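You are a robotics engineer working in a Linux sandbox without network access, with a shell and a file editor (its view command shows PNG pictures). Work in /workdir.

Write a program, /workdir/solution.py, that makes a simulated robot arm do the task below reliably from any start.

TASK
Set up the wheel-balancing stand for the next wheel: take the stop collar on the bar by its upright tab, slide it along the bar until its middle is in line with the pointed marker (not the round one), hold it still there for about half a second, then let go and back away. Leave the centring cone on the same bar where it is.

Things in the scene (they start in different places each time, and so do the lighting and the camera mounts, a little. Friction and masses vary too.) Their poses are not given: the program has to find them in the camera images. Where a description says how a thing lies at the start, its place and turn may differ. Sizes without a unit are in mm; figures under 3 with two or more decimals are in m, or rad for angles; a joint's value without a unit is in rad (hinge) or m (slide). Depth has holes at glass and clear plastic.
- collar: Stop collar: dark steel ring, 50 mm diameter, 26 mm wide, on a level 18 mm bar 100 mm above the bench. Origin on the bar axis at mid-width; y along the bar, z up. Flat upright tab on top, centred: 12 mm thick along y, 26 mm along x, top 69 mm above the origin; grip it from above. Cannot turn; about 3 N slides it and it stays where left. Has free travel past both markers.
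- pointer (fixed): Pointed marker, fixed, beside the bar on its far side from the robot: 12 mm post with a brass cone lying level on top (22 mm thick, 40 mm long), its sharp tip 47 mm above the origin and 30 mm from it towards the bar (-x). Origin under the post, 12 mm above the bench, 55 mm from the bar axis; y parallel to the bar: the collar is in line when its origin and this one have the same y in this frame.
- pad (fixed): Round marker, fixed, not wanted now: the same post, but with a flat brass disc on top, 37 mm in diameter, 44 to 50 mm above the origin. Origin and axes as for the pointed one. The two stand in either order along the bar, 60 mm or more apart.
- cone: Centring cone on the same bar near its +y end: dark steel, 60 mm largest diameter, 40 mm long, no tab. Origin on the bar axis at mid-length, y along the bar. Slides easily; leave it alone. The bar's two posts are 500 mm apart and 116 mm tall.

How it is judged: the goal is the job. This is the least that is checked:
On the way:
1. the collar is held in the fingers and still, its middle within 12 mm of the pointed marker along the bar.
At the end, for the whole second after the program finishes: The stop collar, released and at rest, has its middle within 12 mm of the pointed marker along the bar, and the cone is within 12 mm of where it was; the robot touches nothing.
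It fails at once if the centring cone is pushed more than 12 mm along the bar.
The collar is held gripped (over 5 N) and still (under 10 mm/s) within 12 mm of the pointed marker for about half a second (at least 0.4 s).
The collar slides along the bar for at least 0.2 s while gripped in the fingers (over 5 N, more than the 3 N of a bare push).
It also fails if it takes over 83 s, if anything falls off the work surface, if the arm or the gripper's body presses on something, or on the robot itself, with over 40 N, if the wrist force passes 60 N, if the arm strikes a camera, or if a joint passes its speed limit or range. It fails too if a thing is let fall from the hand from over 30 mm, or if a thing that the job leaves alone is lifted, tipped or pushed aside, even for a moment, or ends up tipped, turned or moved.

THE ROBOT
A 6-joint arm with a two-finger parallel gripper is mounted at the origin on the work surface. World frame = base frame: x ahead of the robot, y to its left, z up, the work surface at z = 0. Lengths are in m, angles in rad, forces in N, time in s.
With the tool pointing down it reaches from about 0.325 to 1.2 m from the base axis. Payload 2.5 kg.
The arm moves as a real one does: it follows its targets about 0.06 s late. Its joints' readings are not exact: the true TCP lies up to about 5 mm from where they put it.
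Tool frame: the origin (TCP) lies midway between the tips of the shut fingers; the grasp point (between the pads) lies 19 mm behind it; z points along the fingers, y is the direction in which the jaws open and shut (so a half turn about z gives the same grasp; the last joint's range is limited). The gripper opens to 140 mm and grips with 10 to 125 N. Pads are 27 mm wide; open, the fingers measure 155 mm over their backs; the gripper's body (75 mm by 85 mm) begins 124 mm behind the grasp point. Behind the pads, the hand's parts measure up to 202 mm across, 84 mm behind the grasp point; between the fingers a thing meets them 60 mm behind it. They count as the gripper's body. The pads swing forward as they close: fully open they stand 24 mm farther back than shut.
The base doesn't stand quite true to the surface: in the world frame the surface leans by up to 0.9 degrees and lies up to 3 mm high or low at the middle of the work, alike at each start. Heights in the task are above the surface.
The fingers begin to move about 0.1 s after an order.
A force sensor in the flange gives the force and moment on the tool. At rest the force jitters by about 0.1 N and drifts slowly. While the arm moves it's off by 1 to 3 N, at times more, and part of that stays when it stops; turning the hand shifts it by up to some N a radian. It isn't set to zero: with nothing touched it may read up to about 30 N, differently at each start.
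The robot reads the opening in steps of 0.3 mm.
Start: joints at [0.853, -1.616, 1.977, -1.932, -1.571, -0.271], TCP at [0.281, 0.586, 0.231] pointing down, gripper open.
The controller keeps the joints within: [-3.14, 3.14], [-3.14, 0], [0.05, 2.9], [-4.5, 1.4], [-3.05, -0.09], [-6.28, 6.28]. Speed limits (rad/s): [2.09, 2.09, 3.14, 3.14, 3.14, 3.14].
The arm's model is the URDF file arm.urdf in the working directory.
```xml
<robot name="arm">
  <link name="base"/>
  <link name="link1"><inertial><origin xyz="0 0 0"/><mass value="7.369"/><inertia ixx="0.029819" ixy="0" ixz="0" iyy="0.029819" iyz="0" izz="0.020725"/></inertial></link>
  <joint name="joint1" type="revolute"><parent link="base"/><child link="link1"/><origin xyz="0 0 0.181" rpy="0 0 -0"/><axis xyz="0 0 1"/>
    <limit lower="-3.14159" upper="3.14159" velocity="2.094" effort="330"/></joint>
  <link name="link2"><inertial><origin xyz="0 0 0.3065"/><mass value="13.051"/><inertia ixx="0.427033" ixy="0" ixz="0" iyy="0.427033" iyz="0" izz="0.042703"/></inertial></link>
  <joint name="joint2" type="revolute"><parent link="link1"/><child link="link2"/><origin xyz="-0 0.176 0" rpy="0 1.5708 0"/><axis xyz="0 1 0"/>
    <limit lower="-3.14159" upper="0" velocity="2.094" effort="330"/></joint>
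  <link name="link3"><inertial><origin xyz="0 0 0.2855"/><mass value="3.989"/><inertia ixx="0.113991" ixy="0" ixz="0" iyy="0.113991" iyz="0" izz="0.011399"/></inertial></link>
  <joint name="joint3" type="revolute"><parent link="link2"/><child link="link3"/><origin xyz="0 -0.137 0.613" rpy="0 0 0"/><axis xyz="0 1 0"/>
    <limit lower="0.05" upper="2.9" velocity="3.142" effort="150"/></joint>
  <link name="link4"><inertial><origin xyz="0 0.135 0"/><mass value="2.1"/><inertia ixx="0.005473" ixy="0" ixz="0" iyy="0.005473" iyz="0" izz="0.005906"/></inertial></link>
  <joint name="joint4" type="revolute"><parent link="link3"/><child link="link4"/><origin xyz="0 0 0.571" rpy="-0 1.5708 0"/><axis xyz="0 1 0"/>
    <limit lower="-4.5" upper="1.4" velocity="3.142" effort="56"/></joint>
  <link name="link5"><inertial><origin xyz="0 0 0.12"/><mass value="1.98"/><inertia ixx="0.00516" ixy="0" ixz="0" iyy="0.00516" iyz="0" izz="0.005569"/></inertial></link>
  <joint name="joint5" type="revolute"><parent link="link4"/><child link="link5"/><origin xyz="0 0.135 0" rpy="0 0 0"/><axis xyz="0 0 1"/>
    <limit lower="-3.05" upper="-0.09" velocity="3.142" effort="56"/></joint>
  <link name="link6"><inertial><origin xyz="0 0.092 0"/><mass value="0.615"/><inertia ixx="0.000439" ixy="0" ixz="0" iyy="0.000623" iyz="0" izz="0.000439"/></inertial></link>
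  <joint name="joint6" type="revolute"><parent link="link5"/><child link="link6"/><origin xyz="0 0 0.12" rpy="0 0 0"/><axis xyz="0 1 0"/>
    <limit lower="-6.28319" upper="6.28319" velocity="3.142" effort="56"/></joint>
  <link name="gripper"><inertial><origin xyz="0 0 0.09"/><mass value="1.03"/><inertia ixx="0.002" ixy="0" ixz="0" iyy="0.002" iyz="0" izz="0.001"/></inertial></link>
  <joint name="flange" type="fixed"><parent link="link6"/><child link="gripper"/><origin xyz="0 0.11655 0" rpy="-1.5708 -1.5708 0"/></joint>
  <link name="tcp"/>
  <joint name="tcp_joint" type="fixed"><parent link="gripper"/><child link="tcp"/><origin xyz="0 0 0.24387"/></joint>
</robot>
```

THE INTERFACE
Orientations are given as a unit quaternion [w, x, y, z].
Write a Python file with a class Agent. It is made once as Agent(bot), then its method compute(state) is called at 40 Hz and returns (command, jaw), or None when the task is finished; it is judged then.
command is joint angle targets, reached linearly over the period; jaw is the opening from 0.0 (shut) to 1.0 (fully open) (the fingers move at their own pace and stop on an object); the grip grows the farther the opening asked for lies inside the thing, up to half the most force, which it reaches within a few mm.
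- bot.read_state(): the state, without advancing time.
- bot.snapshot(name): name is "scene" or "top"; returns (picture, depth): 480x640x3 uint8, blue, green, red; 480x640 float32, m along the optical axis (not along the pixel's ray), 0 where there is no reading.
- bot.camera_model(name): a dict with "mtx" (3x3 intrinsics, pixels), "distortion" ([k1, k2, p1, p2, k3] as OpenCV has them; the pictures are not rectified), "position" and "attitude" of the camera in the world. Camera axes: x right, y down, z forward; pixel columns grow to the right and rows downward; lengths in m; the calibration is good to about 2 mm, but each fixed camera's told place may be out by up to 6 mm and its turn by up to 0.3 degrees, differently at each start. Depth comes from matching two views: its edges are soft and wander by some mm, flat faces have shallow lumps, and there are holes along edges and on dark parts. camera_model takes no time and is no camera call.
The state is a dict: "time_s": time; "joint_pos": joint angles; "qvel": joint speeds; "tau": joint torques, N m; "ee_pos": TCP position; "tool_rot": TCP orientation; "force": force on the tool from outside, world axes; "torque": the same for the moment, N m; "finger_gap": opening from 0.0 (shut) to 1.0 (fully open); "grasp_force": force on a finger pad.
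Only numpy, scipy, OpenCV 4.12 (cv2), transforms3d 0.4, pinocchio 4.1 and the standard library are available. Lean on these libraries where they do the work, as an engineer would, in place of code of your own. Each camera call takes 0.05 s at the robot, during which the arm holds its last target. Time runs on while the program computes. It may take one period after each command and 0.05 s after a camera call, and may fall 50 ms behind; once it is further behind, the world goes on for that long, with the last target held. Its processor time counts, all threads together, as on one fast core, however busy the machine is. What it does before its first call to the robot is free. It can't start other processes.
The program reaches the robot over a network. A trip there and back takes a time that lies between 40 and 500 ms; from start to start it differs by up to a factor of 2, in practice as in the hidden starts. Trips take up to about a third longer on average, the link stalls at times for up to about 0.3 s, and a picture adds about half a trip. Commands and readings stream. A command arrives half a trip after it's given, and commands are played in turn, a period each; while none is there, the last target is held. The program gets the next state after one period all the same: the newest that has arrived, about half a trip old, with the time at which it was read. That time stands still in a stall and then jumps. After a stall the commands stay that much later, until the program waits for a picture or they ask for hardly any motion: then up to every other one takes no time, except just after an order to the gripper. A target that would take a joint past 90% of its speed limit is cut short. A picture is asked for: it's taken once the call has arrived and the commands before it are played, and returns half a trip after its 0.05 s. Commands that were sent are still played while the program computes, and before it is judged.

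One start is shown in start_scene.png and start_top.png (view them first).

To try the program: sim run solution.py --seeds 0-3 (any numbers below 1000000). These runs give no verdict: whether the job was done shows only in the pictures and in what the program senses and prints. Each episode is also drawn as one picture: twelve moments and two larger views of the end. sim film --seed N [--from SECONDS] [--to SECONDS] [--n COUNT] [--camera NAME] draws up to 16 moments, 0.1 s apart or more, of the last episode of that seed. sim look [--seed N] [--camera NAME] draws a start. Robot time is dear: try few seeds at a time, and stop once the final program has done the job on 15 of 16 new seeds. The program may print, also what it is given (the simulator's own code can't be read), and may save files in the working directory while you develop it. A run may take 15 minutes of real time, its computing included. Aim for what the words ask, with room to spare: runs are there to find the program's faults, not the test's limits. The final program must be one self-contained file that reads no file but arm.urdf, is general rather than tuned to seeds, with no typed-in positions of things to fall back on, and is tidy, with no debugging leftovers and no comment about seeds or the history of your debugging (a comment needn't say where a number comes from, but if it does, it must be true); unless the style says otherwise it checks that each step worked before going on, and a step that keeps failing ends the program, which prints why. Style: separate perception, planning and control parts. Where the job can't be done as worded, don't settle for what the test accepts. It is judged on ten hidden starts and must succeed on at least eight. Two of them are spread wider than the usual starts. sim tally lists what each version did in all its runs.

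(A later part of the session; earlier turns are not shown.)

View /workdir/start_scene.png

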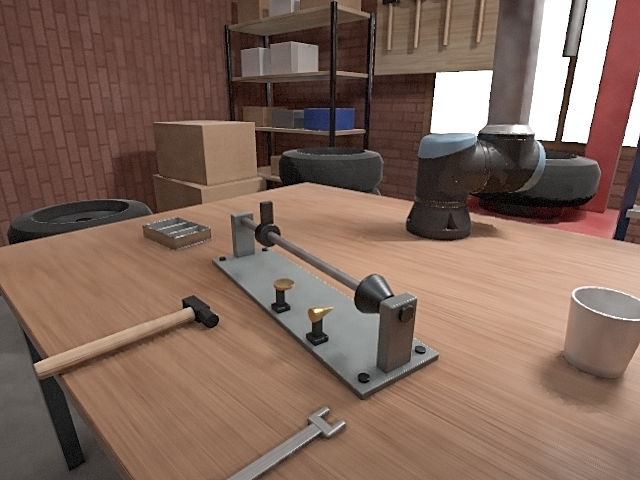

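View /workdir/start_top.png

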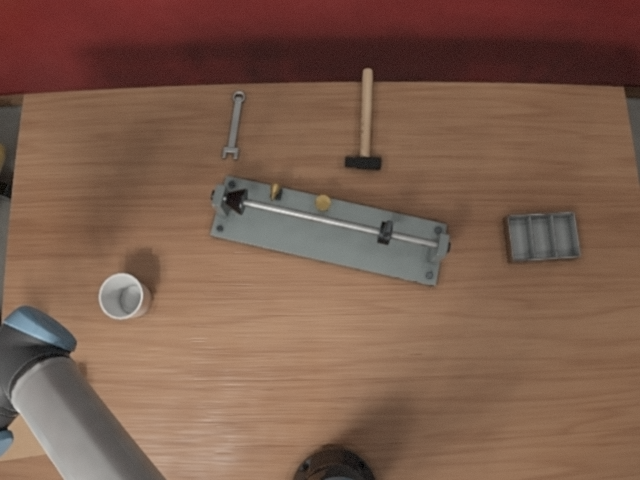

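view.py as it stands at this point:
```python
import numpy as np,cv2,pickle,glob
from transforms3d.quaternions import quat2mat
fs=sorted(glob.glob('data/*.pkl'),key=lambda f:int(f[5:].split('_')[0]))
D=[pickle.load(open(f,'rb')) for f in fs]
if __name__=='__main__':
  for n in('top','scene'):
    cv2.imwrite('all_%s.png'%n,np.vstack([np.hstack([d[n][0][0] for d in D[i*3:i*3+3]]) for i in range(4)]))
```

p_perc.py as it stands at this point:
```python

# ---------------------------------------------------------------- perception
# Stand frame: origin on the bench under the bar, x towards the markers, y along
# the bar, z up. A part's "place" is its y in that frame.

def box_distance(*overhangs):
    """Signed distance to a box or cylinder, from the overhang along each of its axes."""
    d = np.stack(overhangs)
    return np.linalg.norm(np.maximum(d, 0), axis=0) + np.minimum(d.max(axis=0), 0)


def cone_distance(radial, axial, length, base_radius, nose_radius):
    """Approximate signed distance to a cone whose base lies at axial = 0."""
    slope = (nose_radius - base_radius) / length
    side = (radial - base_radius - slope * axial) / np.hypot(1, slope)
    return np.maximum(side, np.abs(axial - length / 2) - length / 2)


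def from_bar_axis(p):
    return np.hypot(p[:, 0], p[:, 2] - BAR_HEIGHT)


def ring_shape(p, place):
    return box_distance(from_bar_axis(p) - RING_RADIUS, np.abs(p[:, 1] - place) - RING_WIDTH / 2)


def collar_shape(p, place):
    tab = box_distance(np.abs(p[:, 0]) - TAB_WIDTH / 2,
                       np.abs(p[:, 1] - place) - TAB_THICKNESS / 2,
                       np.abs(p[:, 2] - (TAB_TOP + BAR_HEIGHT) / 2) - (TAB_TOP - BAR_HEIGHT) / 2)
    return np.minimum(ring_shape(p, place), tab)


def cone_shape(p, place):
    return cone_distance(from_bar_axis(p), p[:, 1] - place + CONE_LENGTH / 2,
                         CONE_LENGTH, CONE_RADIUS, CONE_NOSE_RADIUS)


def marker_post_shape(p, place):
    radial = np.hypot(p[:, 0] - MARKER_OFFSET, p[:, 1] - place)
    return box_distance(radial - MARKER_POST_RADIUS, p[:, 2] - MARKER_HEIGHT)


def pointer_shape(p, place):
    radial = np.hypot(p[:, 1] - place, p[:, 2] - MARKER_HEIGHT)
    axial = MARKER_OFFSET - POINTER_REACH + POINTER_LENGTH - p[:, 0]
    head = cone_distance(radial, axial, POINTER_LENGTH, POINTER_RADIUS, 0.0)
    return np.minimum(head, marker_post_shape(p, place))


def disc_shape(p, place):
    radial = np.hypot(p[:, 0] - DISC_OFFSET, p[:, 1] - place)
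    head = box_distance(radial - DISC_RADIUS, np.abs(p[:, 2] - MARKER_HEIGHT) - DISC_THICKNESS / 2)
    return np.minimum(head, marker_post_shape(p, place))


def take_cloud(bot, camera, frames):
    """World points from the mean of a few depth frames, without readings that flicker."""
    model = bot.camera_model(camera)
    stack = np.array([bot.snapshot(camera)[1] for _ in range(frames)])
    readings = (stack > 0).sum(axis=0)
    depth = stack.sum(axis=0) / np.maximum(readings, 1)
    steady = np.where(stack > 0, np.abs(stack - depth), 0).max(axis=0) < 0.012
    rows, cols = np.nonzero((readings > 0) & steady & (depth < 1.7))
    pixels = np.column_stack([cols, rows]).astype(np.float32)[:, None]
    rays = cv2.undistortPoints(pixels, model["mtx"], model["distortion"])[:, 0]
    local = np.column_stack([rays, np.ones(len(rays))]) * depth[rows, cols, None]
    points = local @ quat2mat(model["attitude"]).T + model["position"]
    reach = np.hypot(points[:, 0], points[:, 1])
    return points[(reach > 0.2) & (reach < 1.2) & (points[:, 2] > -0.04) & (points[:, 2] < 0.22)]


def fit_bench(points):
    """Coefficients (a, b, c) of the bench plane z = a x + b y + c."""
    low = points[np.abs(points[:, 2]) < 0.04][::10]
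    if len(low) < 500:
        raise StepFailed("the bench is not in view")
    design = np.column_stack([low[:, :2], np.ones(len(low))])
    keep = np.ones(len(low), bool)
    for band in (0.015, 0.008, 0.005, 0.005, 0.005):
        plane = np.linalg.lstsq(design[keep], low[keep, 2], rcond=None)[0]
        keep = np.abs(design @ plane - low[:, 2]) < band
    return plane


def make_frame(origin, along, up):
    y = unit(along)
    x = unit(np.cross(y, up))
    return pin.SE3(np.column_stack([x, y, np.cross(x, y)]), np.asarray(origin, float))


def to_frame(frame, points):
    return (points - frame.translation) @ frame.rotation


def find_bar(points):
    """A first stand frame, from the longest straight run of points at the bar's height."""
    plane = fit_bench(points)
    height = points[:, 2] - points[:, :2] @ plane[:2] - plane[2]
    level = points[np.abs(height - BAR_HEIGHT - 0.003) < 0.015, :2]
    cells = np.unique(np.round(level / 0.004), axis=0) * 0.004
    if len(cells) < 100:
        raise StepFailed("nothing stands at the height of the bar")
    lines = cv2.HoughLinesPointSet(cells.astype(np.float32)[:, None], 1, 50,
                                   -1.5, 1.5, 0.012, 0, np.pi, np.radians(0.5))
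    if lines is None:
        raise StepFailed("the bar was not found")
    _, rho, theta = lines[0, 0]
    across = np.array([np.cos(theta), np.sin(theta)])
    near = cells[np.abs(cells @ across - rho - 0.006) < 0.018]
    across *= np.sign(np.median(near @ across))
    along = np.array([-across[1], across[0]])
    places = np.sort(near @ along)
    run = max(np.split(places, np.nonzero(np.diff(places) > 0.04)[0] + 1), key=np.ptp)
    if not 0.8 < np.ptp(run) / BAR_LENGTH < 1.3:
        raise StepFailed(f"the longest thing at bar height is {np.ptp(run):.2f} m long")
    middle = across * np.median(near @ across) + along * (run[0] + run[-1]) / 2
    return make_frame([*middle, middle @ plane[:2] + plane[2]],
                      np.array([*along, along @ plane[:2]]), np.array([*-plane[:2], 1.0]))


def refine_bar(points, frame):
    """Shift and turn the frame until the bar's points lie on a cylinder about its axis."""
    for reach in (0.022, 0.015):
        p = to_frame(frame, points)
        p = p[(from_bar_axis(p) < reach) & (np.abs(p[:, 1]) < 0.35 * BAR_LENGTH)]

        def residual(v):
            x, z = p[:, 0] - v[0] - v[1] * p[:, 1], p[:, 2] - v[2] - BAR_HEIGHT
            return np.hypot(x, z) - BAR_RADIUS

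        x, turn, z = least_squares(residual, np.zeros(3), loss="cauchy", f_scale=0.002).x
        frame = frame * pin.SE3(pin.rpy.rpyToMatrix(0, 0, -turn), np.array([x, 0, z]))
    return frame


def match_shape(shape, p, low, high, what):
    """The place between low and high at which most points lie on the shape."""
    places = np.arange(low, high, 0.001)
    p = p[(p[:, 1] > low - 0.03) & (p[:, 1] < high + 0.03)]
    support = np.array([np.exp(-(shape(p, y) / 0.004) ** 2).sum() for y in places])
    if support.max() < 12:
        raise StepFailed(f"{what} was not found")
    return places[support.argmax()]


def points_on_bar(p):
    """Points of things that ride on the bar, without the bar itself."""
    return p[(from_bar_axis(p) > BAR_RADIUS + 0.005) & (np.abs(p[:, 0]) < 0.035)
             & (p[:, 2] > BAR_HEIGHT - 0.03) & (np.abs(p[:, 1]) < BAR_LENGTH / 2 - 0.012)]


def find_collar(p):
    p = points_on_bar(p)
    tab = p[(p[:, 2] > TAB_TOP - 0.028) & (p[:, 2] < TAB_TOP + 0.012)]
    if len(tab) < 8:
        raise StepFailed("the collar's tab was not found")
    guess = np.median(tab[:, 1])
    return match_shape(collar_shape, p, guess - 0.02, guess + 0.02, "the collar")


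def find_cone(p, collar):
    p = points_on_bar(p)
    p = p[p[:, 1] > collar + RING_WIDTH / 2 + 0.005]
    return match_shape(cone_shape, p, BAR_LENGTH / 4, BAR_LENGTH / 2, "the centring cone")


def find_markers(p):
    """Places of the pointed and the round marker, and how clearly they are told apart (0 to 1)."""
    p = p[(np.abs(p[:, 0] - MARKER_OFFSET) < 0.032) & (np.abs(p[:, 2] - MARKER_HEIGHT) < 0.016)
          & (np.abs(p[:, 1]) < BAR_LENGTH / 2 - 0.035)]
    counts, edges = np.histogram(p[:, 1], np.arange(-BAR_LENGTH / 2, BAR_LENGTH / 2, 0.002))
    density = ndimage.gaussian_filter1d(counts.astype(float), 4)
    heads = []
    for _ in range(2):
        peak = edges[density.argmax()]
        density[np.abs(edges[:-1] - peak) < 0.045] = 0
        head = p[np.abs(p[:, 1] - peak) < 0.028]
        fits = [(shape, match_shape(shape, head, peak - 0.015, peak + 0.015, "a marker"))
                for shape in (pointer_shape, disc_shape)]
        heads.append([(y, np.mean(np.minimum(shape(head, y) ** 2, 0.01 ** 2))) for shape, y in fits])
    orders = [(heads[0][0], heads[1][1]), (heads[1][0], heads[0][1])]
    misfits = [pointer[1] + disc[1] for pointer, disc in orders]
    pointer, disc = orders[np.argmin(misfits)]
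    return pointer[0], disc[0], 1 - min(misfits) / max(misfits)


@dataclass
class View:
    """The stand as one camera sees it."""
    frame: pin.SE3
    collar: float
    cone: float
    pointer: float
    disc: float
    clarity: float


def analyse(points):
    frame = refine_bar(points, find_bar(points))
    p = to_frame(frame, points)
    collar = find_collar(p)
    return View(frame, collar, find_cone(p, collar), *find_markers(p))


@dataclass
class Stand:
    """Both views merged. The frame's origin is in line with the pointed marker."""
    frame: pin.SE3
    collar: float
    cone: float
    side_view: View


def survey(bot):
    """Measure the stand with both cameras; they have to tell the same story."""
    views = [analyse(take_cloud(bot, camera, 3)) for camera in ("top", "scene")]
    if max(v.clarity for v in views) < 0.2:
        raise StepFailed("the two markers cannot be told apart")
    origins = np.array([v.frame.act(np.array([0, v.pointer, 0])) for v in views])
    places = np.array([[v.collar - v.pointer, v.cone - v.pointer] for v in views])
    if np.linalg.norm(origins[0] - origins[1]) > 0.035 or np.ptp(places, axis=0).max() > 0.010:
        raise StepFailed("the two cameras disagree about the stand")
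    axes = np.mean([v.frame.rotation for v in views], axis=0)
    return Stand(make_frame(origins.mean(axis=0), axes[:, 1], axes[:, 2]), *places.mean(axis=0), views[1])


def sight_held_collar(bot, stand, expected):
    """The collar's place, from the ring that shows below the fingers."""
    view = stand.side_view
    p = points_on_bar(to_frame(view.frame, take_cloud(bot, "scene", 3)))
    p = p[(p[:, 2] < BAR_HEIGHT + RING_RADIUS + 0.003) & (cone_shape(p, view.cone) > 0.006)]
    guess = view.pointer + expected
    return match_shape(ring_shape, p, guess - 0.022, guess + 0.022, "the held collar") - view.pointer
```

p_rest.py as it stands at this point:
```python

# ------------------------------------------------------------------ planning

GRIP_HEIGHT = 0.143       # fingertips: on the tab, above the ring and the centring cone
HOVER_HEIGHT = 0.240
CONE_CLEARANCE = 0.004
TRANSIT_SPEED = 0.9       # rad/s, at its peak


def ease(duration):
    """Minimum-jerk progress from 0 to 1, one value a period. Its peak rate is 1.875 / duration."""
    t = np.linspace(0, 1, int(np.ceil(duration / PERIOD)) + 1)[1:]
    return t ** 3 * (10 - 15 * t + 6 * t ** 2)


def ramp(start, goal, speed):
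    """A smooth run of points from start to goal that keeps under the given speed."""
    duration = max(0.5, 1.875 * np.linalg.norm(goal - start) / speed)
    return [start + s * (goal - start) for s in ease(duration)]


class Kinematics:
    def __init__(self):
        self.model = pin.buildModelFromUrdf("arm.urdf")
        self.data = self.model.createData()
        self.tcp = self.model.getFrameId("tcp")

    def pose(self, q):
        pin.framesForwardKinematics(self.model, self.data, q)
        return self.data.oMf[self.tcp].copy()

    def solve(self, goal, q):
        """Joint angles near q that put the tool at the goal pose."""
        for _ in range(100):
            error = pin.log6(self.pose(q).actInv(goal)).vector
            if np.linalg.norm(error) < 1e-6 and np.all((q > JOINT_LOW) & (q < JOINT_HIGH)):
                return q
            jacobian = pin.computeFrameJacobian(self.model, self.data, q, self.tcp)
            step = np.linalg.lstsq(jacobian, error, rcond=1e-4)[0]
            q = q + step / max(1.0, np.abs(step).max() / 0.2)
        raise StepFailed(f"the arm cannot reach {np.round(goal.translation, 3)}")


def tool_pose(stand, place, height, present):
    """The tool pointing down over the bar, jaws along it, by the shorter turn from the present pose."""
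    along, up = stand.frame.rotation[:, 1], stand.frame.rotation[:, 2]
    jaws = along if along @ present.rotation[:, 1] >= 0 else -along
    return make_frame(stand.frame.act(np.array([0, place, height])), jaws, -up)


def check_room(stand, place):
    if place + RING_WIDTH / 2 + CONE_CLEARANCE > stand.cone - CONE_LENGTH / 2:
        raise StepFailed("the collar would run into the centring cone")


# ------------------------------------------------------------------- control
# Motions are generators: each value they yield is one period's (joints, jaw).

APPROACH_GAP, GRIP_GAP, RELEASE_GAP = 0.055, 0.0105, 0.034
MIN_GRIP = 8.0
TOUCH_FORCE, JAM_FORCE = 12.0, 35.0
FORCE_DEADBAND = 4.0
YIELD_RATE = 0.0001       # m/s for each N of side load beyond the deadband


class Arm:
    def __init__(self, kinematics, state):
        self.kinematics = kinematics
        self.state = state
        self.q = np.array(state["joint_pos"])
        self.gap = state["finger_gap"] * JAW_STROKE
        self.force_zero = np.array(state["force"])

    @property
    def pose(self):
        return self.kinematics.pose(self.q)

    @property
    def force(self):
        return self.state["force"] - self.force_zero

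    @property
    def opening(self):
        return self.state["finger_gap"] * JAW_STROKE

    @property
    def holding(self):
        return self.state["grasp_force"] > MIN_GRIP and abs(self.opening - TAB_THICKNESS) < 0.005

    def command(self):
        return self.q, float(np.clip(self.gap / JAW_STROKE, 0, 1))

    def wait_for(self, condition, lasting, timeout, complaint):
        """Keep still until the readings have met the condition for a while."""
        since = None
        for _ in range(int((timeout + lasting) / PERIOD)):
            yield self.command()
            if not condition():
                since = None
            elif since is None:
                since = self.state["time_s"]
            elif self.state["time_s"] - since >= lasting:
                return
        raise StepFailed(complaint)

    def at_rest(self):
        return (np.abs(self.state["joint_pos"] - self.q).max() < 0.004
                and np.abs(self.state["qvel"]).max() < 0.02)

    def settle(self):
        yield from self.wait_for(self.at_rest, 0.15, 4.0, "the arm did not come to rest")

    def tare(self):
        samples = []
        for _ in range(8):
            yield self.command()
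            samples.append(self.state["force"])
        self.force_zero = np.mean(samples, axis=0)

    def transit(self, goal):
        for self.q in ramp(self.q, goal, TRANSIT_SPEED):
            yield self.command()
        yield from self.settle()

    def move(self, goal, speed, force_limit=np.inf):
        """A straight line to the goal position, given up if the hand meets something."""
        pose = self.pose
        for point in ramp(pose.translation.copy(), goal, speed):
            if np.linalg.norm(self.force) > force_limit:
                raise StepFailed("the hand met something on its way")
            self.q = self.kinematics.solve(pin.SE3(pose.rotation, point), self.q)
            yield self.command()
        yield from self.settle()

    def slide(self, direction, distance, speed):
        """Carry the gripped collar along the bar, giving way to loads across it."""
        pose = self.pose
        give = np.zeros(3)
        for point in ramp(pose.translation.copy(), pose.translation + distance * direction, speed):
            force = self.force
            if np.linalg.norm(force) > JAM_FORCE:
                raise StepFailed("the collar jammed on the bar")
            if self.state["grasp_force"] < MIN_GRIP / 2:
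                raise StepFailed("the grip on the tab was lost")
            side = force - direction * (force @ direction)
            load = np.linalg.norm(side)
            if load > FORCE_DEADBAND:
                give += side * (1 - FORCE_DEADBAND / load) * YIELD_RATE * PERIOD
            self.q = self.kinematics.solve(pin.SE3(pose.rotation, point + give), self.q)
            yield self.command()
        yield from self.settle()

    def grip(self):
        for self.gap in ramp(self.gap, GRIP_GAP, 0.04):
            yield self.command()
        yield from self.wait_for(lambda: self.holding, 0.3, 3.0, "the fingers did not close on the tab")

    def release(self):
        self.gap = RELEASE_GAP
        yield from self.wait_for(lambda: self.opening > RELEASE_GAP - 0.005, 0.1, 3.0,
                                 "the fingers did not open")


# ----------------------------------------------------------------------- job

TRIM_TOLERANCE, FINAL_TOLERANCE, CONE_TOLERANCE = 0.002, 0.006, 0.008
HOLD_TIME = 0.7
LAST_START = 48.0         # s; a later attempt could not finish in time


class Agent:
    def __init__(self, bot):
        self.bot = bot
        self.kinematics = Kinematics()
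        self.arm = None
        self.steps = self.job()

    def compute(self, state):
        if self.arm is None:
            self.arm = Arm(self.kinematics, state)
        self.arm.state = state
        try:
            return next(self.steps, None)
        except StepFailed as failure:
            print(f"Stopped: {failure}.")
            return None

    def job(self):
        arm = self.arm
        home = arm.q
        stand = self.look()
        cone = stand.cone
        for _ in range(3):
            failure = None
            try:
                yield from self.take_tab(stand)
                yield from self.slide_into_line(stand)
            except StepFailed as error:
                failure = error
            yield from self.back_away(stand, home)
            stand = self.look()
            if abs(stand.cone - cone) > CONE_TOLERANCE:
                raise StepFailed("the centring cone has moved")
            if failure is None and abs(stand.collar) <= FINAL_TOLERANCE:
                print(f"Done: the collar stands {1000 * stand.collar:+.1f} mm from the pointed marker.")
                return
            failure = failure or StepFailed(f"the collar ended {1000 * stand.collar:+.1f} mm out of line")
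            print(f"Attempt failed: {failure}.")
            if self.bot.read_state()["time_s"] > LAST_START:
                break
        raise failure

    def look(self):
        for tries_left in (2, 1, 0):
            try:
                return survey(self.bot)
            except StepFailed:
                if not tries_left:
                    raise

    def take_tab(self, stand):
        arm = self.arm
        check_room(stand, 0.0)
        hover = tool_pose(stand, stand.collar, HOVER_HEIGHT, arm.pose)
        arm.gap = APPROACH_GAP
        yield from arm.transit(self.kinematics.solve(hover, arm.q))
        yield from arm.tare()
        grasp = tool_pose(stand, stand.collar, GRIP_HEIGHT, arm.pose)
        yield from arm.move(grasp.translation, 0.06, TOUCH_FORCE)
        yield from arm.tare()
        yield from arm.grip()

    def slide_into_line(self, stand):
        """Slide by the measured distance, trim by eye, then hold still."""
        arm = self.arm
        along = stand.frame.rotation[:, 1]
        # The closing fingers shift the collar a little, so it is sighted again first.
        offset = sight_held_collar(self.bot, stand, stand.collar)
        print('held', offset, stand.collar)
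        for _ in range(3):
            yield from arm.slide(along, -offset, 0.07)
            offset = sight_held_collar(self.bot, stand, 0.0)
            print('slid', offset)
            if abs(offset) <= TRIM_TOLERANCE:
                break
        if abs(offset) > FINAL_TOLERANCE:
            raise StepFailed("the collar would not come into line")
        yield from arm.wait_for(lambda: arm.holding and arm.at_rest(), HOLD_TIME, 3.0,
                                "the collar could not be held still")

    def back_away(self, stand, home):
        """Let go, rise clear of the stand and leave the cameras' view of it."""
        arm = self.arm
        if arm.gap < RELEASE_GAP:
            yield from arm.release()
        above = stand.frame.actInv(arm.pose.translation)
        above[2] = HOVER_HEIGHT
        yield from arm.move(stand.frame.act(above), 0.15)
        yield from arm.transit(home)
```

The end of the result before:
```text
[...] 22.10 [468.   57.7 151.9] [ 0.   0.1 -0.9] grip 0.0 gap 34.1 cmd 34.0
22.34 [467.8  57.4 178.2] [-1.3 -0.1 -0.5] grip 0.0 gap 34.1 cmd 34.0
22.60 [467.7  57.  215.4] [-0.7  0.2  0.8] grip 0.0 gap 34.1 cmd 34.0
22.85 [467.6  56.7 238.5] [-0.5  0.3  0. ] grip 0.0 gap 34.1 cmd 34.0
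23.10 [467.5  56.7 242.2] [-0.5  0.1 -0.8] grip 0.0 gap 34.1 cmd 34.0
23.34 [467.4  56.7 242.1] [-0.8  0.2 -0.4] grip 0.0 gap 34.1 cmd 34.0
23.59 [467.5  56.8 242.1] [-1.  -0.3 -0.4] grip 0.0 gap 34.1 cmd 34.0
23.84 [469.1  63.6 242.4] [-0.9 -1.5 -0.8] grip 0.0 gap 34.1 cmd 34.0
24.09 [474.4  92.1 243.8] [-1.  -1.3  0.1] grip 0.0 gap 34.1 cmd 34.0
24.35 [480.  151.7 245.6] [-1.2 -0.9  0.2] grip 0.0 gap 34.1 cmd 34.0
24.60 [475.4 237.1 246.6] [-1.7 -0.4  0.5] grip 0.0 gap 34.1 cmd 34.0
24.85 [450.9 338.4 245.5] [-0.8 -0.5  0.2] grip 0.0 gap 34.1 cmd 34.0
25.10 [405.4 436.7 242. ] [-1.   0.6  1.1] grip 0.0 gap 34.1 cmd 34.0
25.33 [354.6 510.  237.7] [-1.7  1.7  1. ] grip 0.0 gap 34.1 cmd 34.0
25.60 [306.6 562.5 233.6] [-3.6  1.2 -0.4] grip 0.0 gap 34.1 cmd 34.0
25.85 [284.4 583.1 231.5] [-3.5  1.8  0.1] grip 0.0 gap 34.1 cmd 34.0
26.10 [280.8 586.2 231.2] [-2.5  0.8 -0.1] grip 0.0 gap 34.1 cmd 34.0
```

```bash
cd /workdir; python3 - <<'E'
s=open('p_perc.py').read()
a=s.index('def find_bar'); b=s.index('def refine_bar')
s=s[:a]+'''def find_bar(points, bench):
    """Middle and direction, in plan, of the longest straight run of points at the bar's height."""
    height = points[:, 2] - points[:, :2] @ bench[:2] - bench[2]
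    level = points[np.abs(height - BAR_HEIGHT) < 0.017, :2]
    cell, band = 0.004, 0.012
    cells = np.unique(np.round(level / cell), axis=0) * cell
    if len(cells) < 100:
        raise StepFailed("nothing stands at the height of the bar")
    lines = cv2.HoughLinesPointSet(cells.astype(np.float32)[:, None], 1, 50,
                                   -1.5, 1.5, band, 0, np.pi, np.radians(0.5))
    if lines is None:
        raise StepFailed("the bar was not found")
    _, rho, theta = lines[0, 0]
    across = np.array([np.cos(theta), np.sin(theta)])
    near = cells[np.abs(cells @ across - rho - band / 2) < 1.5 * band]
    across *= np.sign(np.median(near @ across))
    along = np.array([-across[1], across[0]])
    counts, edges = np.histogram(near @ along, np.arange(-1.2, 1.2, cell))
    cover = np.convolve(counts > 0, np.ones(round((BAR_LENGTH + 0.03) / cell)), "same")
    if cover.max() * cell < 0.8 * BAR_LENGTH:
        raise StepFailed("nothing at the height of the bar is long enough to be it")
    place = np.median(edges[:-1][cover == cover.max()])
    return across * np.median(near @ across) + along * place, along


def frame_on_bench(bench, middle, along):
    return make_frame([*middle, middle @ bench[:2] + bench[2]],
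                      np.array([*along, along @ bench[:2]]), np.array([*-bench[:2], 1.0]))


'''+s[b:]
s=s.replace("for reach in (0.022, 0.015):","for reach in (0.030, 0.020, 0.015):")
s=s.replace('''def analyse(points):
    frame = refine_bar(points, find_bar(points))
''','''def analyse(points, bar):
    frame = refine_bar(points, frame_on_bench(fit_bench(points), *bar))
''')
s=s.replace('''    views = [analyse(take_cloud(bot, camera, 3)) for camera in ("top", "scene")]
''','''    top, side = take_cloud(bot, "top"), take_cloud(bot, "scene")
    bar = find_bar(top, fit_bench(top))
    views = [analyse(top, bar), analyse(side, bar)]
''')
s=s.replace("def take_cloud(bot, camera, frames):","def take_cloud(bot, camera, frames=3):").replace('"scene", 3)','"scene", frames=2)')
s=s.replace('''        p = p[(from_bar_axis(p) < reach) & (np.abs(p[:, 1]) < 0.35 * BAR_LENGTH)]
''','''        p = p[(from_bar_axis(p) < reach) & (np.abs(p[:, 1]) < 0.35 * BAR_LENGTH)]
        if len(p) < 100:
            raise StepFailed("too little of the bar is in view")
''')
s=s.replace('''    """The collar's place, from the ring that shows below the fingers."""''','''    """The collar's place, from the ring that shows below the fingers; the expected one if it is hidden."""''')
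s=s.replace('''    return match_shape(ring_shape, p, guess - 0.022, guess + 0.022, "the held collar") - view.pointer
''','''    try:
        return match_shape(ring_shape, p, guess - 0.022, guess + 0.022, "the held collar") - view.pointer
    except StepFailed as failure:
        print(f"Going by the arm's travel alone: {failure}.")
        return expected
''')
open('p_perc.py','w').write(s)
s=open('p_rest.py').read()
s=s.replace("HOLD_TIME = 0.7","HOLD_TIME = 0.5").replace("0.002, 0.006, 0.008","0.0025, 0.006, 0.008")
open('p_rest.py','w').write(s)
E
cat > t2.py <<'E'
from view import *
import sys
exec(open('p_head.py').read()+open('p_perc.py').read())
np.set_printoptions(precision=1,suppress=True,linewidth=200)
class B:
    def __init__(s,d): s.d=d;s.i=0
    def camera_model(s,n): return s.d[n+'_m']
    def snapshot(s,n): s.i+=1; return s.d[n][s.i%3]
for d in D:
    S=survey(B(d)); print(S.frame.translation*1e3,round(S.collar*1e3,1),round(S.cone*1e3,1),'ring-only err %.1f'%(1e3*(sight_held_collar(B(d),S,S.collar+.008)-S.collar)))
rng=np.random.default_rng(0)
def render(m,F,c,k,pt,di):
    v,u=np.mgrid[:480,:640]
    n=cv2.undistortPoints(np.stack([u,v],-1).reshape(-1,1,2).astype(np.float32),m['mtx'],m['distortion'])[:,0]
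    r=np.c_[n,np.ones(len(n))]@quat2mat(m['attitude']).T@F.rotation;o=F.actInv(m['position'])
    dep=np.where(r[:,2]<-.01,-o[2]/r[:,2],5)
    t1=(np.array([-.09,-.3,0])-o)/r;t2=(np.array([.09,.3,.18])-o)/r;lo=np.minimum(t1,t2).max(1);hi=np.maximum(t1,t2).min(1)
    i=np.nonzero(lo<hi)[0];t=lo[i];L=np.linalg.norm(r[i],axis=1)
    for _ in range(45):
        p=o+t[:,None]*r[i]
        t=t+np.min([collar_shape(p,c),cone_shape(p,k),pointer_shape(p,pt),disc_shape(p,di),p[:,2],box_distance(from_bar_axis(p)-.009,abs(p[:,1])-.265),box_distance(abs(p[:,0])-.025,abs(abs(p[:,1])-.25)-.01,p[:,2]-.116),box_distance(abs(p[:,0])-.07,abs(p[:,1])-.27,p[:,2]-.012)],0)/L
    dep[i]=t;dep=dep.reshape(480,640).astype(np.float32);out=[]
    for _ in range(3):
        w=[ndimage.gaussian_filter(rng.normal(size=(480,640)).astype(np.float32),8)*20 for _ in range(2)]
        x=cv2.remap(dep,(u+w[0]).astype(np.float32),(v+w[1]).astype(np.float32),cv2.INTER_NEAREST)
        e=ndimage.morphological_gradient(x,2)>.06
        x=cv2.GaussianBlur(x,(0,0),.7)+rng.normal(size=x.shape)*.0015*x**2;x[e]=0;out.append((None,x.astype(np.float32)))
    return out
for it in range(24):
    yaw=rng.choice([-1,-1,1])*rng.uniform(20,42);F=pin.SE3(pin.rpy.rpyToMatrix(0,0,np.radians(yaw)),np.array([rng.uniform(.42,.7),rng.uniform(-.13,.13),0]))
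    c=rng.uniform(-.2,-.08);k=rng.uniform(.19,.215);a=k-rng.uniform(.05,.08);b=a-rng.uniform(.06,.14);pt,di=(a,b) if it%4 else (b,a)
    ds=[]
    for cc in(c,pt+.004):
        d={}
        for n in('top','scene'):
            m=D[it%12][n+'_m'];d[n]=render(m,F,cc,k,pt,di);m=dict(m);m['position']=m['position']+rng.uniform(-.007,.007,3);d[n+'_m']=ds[0][n+'_m'] if ds else m
        ds.append(d)
    try:
        S=survey(B(ds[0]));h=sight_held_collar(B(ds[1]),S,0);S2=survey(B(ds[1]))
        print('yaw %.0f'%yaw,F.translation*1e3,'gap %.0f'%(1e3*(k-pt)),'err',1e3*np.array([S.collar-(c-pt),S.cone-(k-pt),h-.004,S2.collar-.004,S2.cone-S.cone]),'clar %.2f'%S.side_view.clarity)
    except StepFailed as e: print('yaw %.0f'%yaw,F.translation,'FAIL',e)
E
time python3 t2.py
```

```text
[468.8 118.9  -0.3] -126.3 186.0 ring-only err 0.0
[611.8 170.5   7.5] -292.3 93.0 ring-only err -1.0
[469.5  62.3   2.1] -158.1 188.5 ring-only err 1.0
[573.2  75.1   4.1] -128.6 188.5 ring-only err -1.0
[598.9  77.3   4.8] -180.1 178.5 ring-only err 0.0
[628.4  66.5   0.2] -257.2 65.0 ring-only err -1.0
[480.8 123.4   2.3] -274.7 64.0 ring-only err -2.0
[527.1 -24.    1.4] -100.5 170.0 ring-only err 0.0
[446.  132.9   3.1] -242.6 98.5 ring-only err -1.0
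[604.6  60.7   6.7] -261.2 96.5 ring-only err -2.0
[510.8  95.3   4.2] -256.7 65.5 ring-only err 0.0
[562.4 157.3   2. ] -250.1 92.5 ring-only err -1.0
yaw 26 [ 0.4 -0.1  0. ] FAIL the two cameras disagree about the stand
yaw -23 [625.8  56.8   0. ] gap 54 err [ 1.   2.7  1.   0.4 -1. ] clar 0.82
yaw -40 [ 0.6 -0.1  0. ] FAIL the two cameras disagree about the stand
yaw 28 [502.7 -66.4   0. ] gap 75 err [-0.9 -1.2 -1.   0.6  2. ] clar 0.60
yaw -33 [601.5  93.5   0. ] gap 158 err [-0.7 -0.3  1.   1.2  1.5] clar 0.69
yaw 39 [430.3 -97.8   0. ] gap 60 err [-0.4  2.3  5.   2.9  0.5] clar 0.51
yaw -23 [507.1 129.5   0. ] gap 69 err [-2.1 -0.4 -4.  -1.3  1.5] clar 0.37
yaw -41 [ 0.6 -0.   0. ] FAIL the two cameras disagree about the stand
yaw -39 [586.1  46.5   0. ] gap 183 err [-0.6 -0.1  1.  -0.8 -1.5] clar 0.76
yaw -32 [560.7 -44.7   0. ] gap 66 err [-0.7 -0.   1.   0.5  1. ] clar 0.71
yaw -24 [504.5  29.3   0. ] gap 78 err [-0.4  2.2  1.  -4.  -2.5] clar 0.76
yaw 29 [530.3  32.3   0. ] gap 64 err [-0.4  1.   1.  -2.2 -1. ] clar 0.81
yaw -30 [611.4   1.1   0. ] gap 153 err [-0.4  1.  -1.   0.4 -1. ] clar 0.78
yaw 35 [547.  105.1   0. ] gap 56 err [ 4.7  1.3  0.  -0.7 -1.5] clar 0.49
yaw -42 [539.3 -27.3   0. ] gap 54 err [-0.4  0.4  9.  -0.8  0. ] clar 0.76
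yaw 35 [546.    6.9   0. ] gap 52 err [ 2.5  3.4  2.   0.6 -1.5] clar 0.81
yaw -34 [ 0.6 -0.1  0. ] FAIL the two cameras disagree about the stand
yaw -34 [602.1  65.9   0. ] gap 68 err [ 0.7 -0.5  1.   0.1  0.5] clar 0.81
yaw -37 [541.8  56.4   0. ] gap 56 err [-1.3 -1.1  1.   0.5  2.5] clar 0.74
yaw -22 [667.  -40.5   0. ] gap 62 err [-0.5  0.6  0.   0.5  0. ] clar 0.84
yaw -37 [590.8   4.7   0. ] gap 186 err [ 1.5  0.8  0.  -1.  -1. ] clar 0.72
yaw -25 [ 485.6 -110.9    0. ] gap 64 err [-0.9  3.4 16.   0.3 -3. ] clar 0.14
yaw -38 [528.4  18.6   0. ] gap 67 err [-0.9  0.3  0.  -4.1 -1. ] clar 0.86
yaw 34 [513.8  53.    0. ] gap 78 err [-1.8 -0.8  0.   0.3  1. ] clar 0.90

real	0m59.314s
user	2m5.418s
sys	0m0.630s
```

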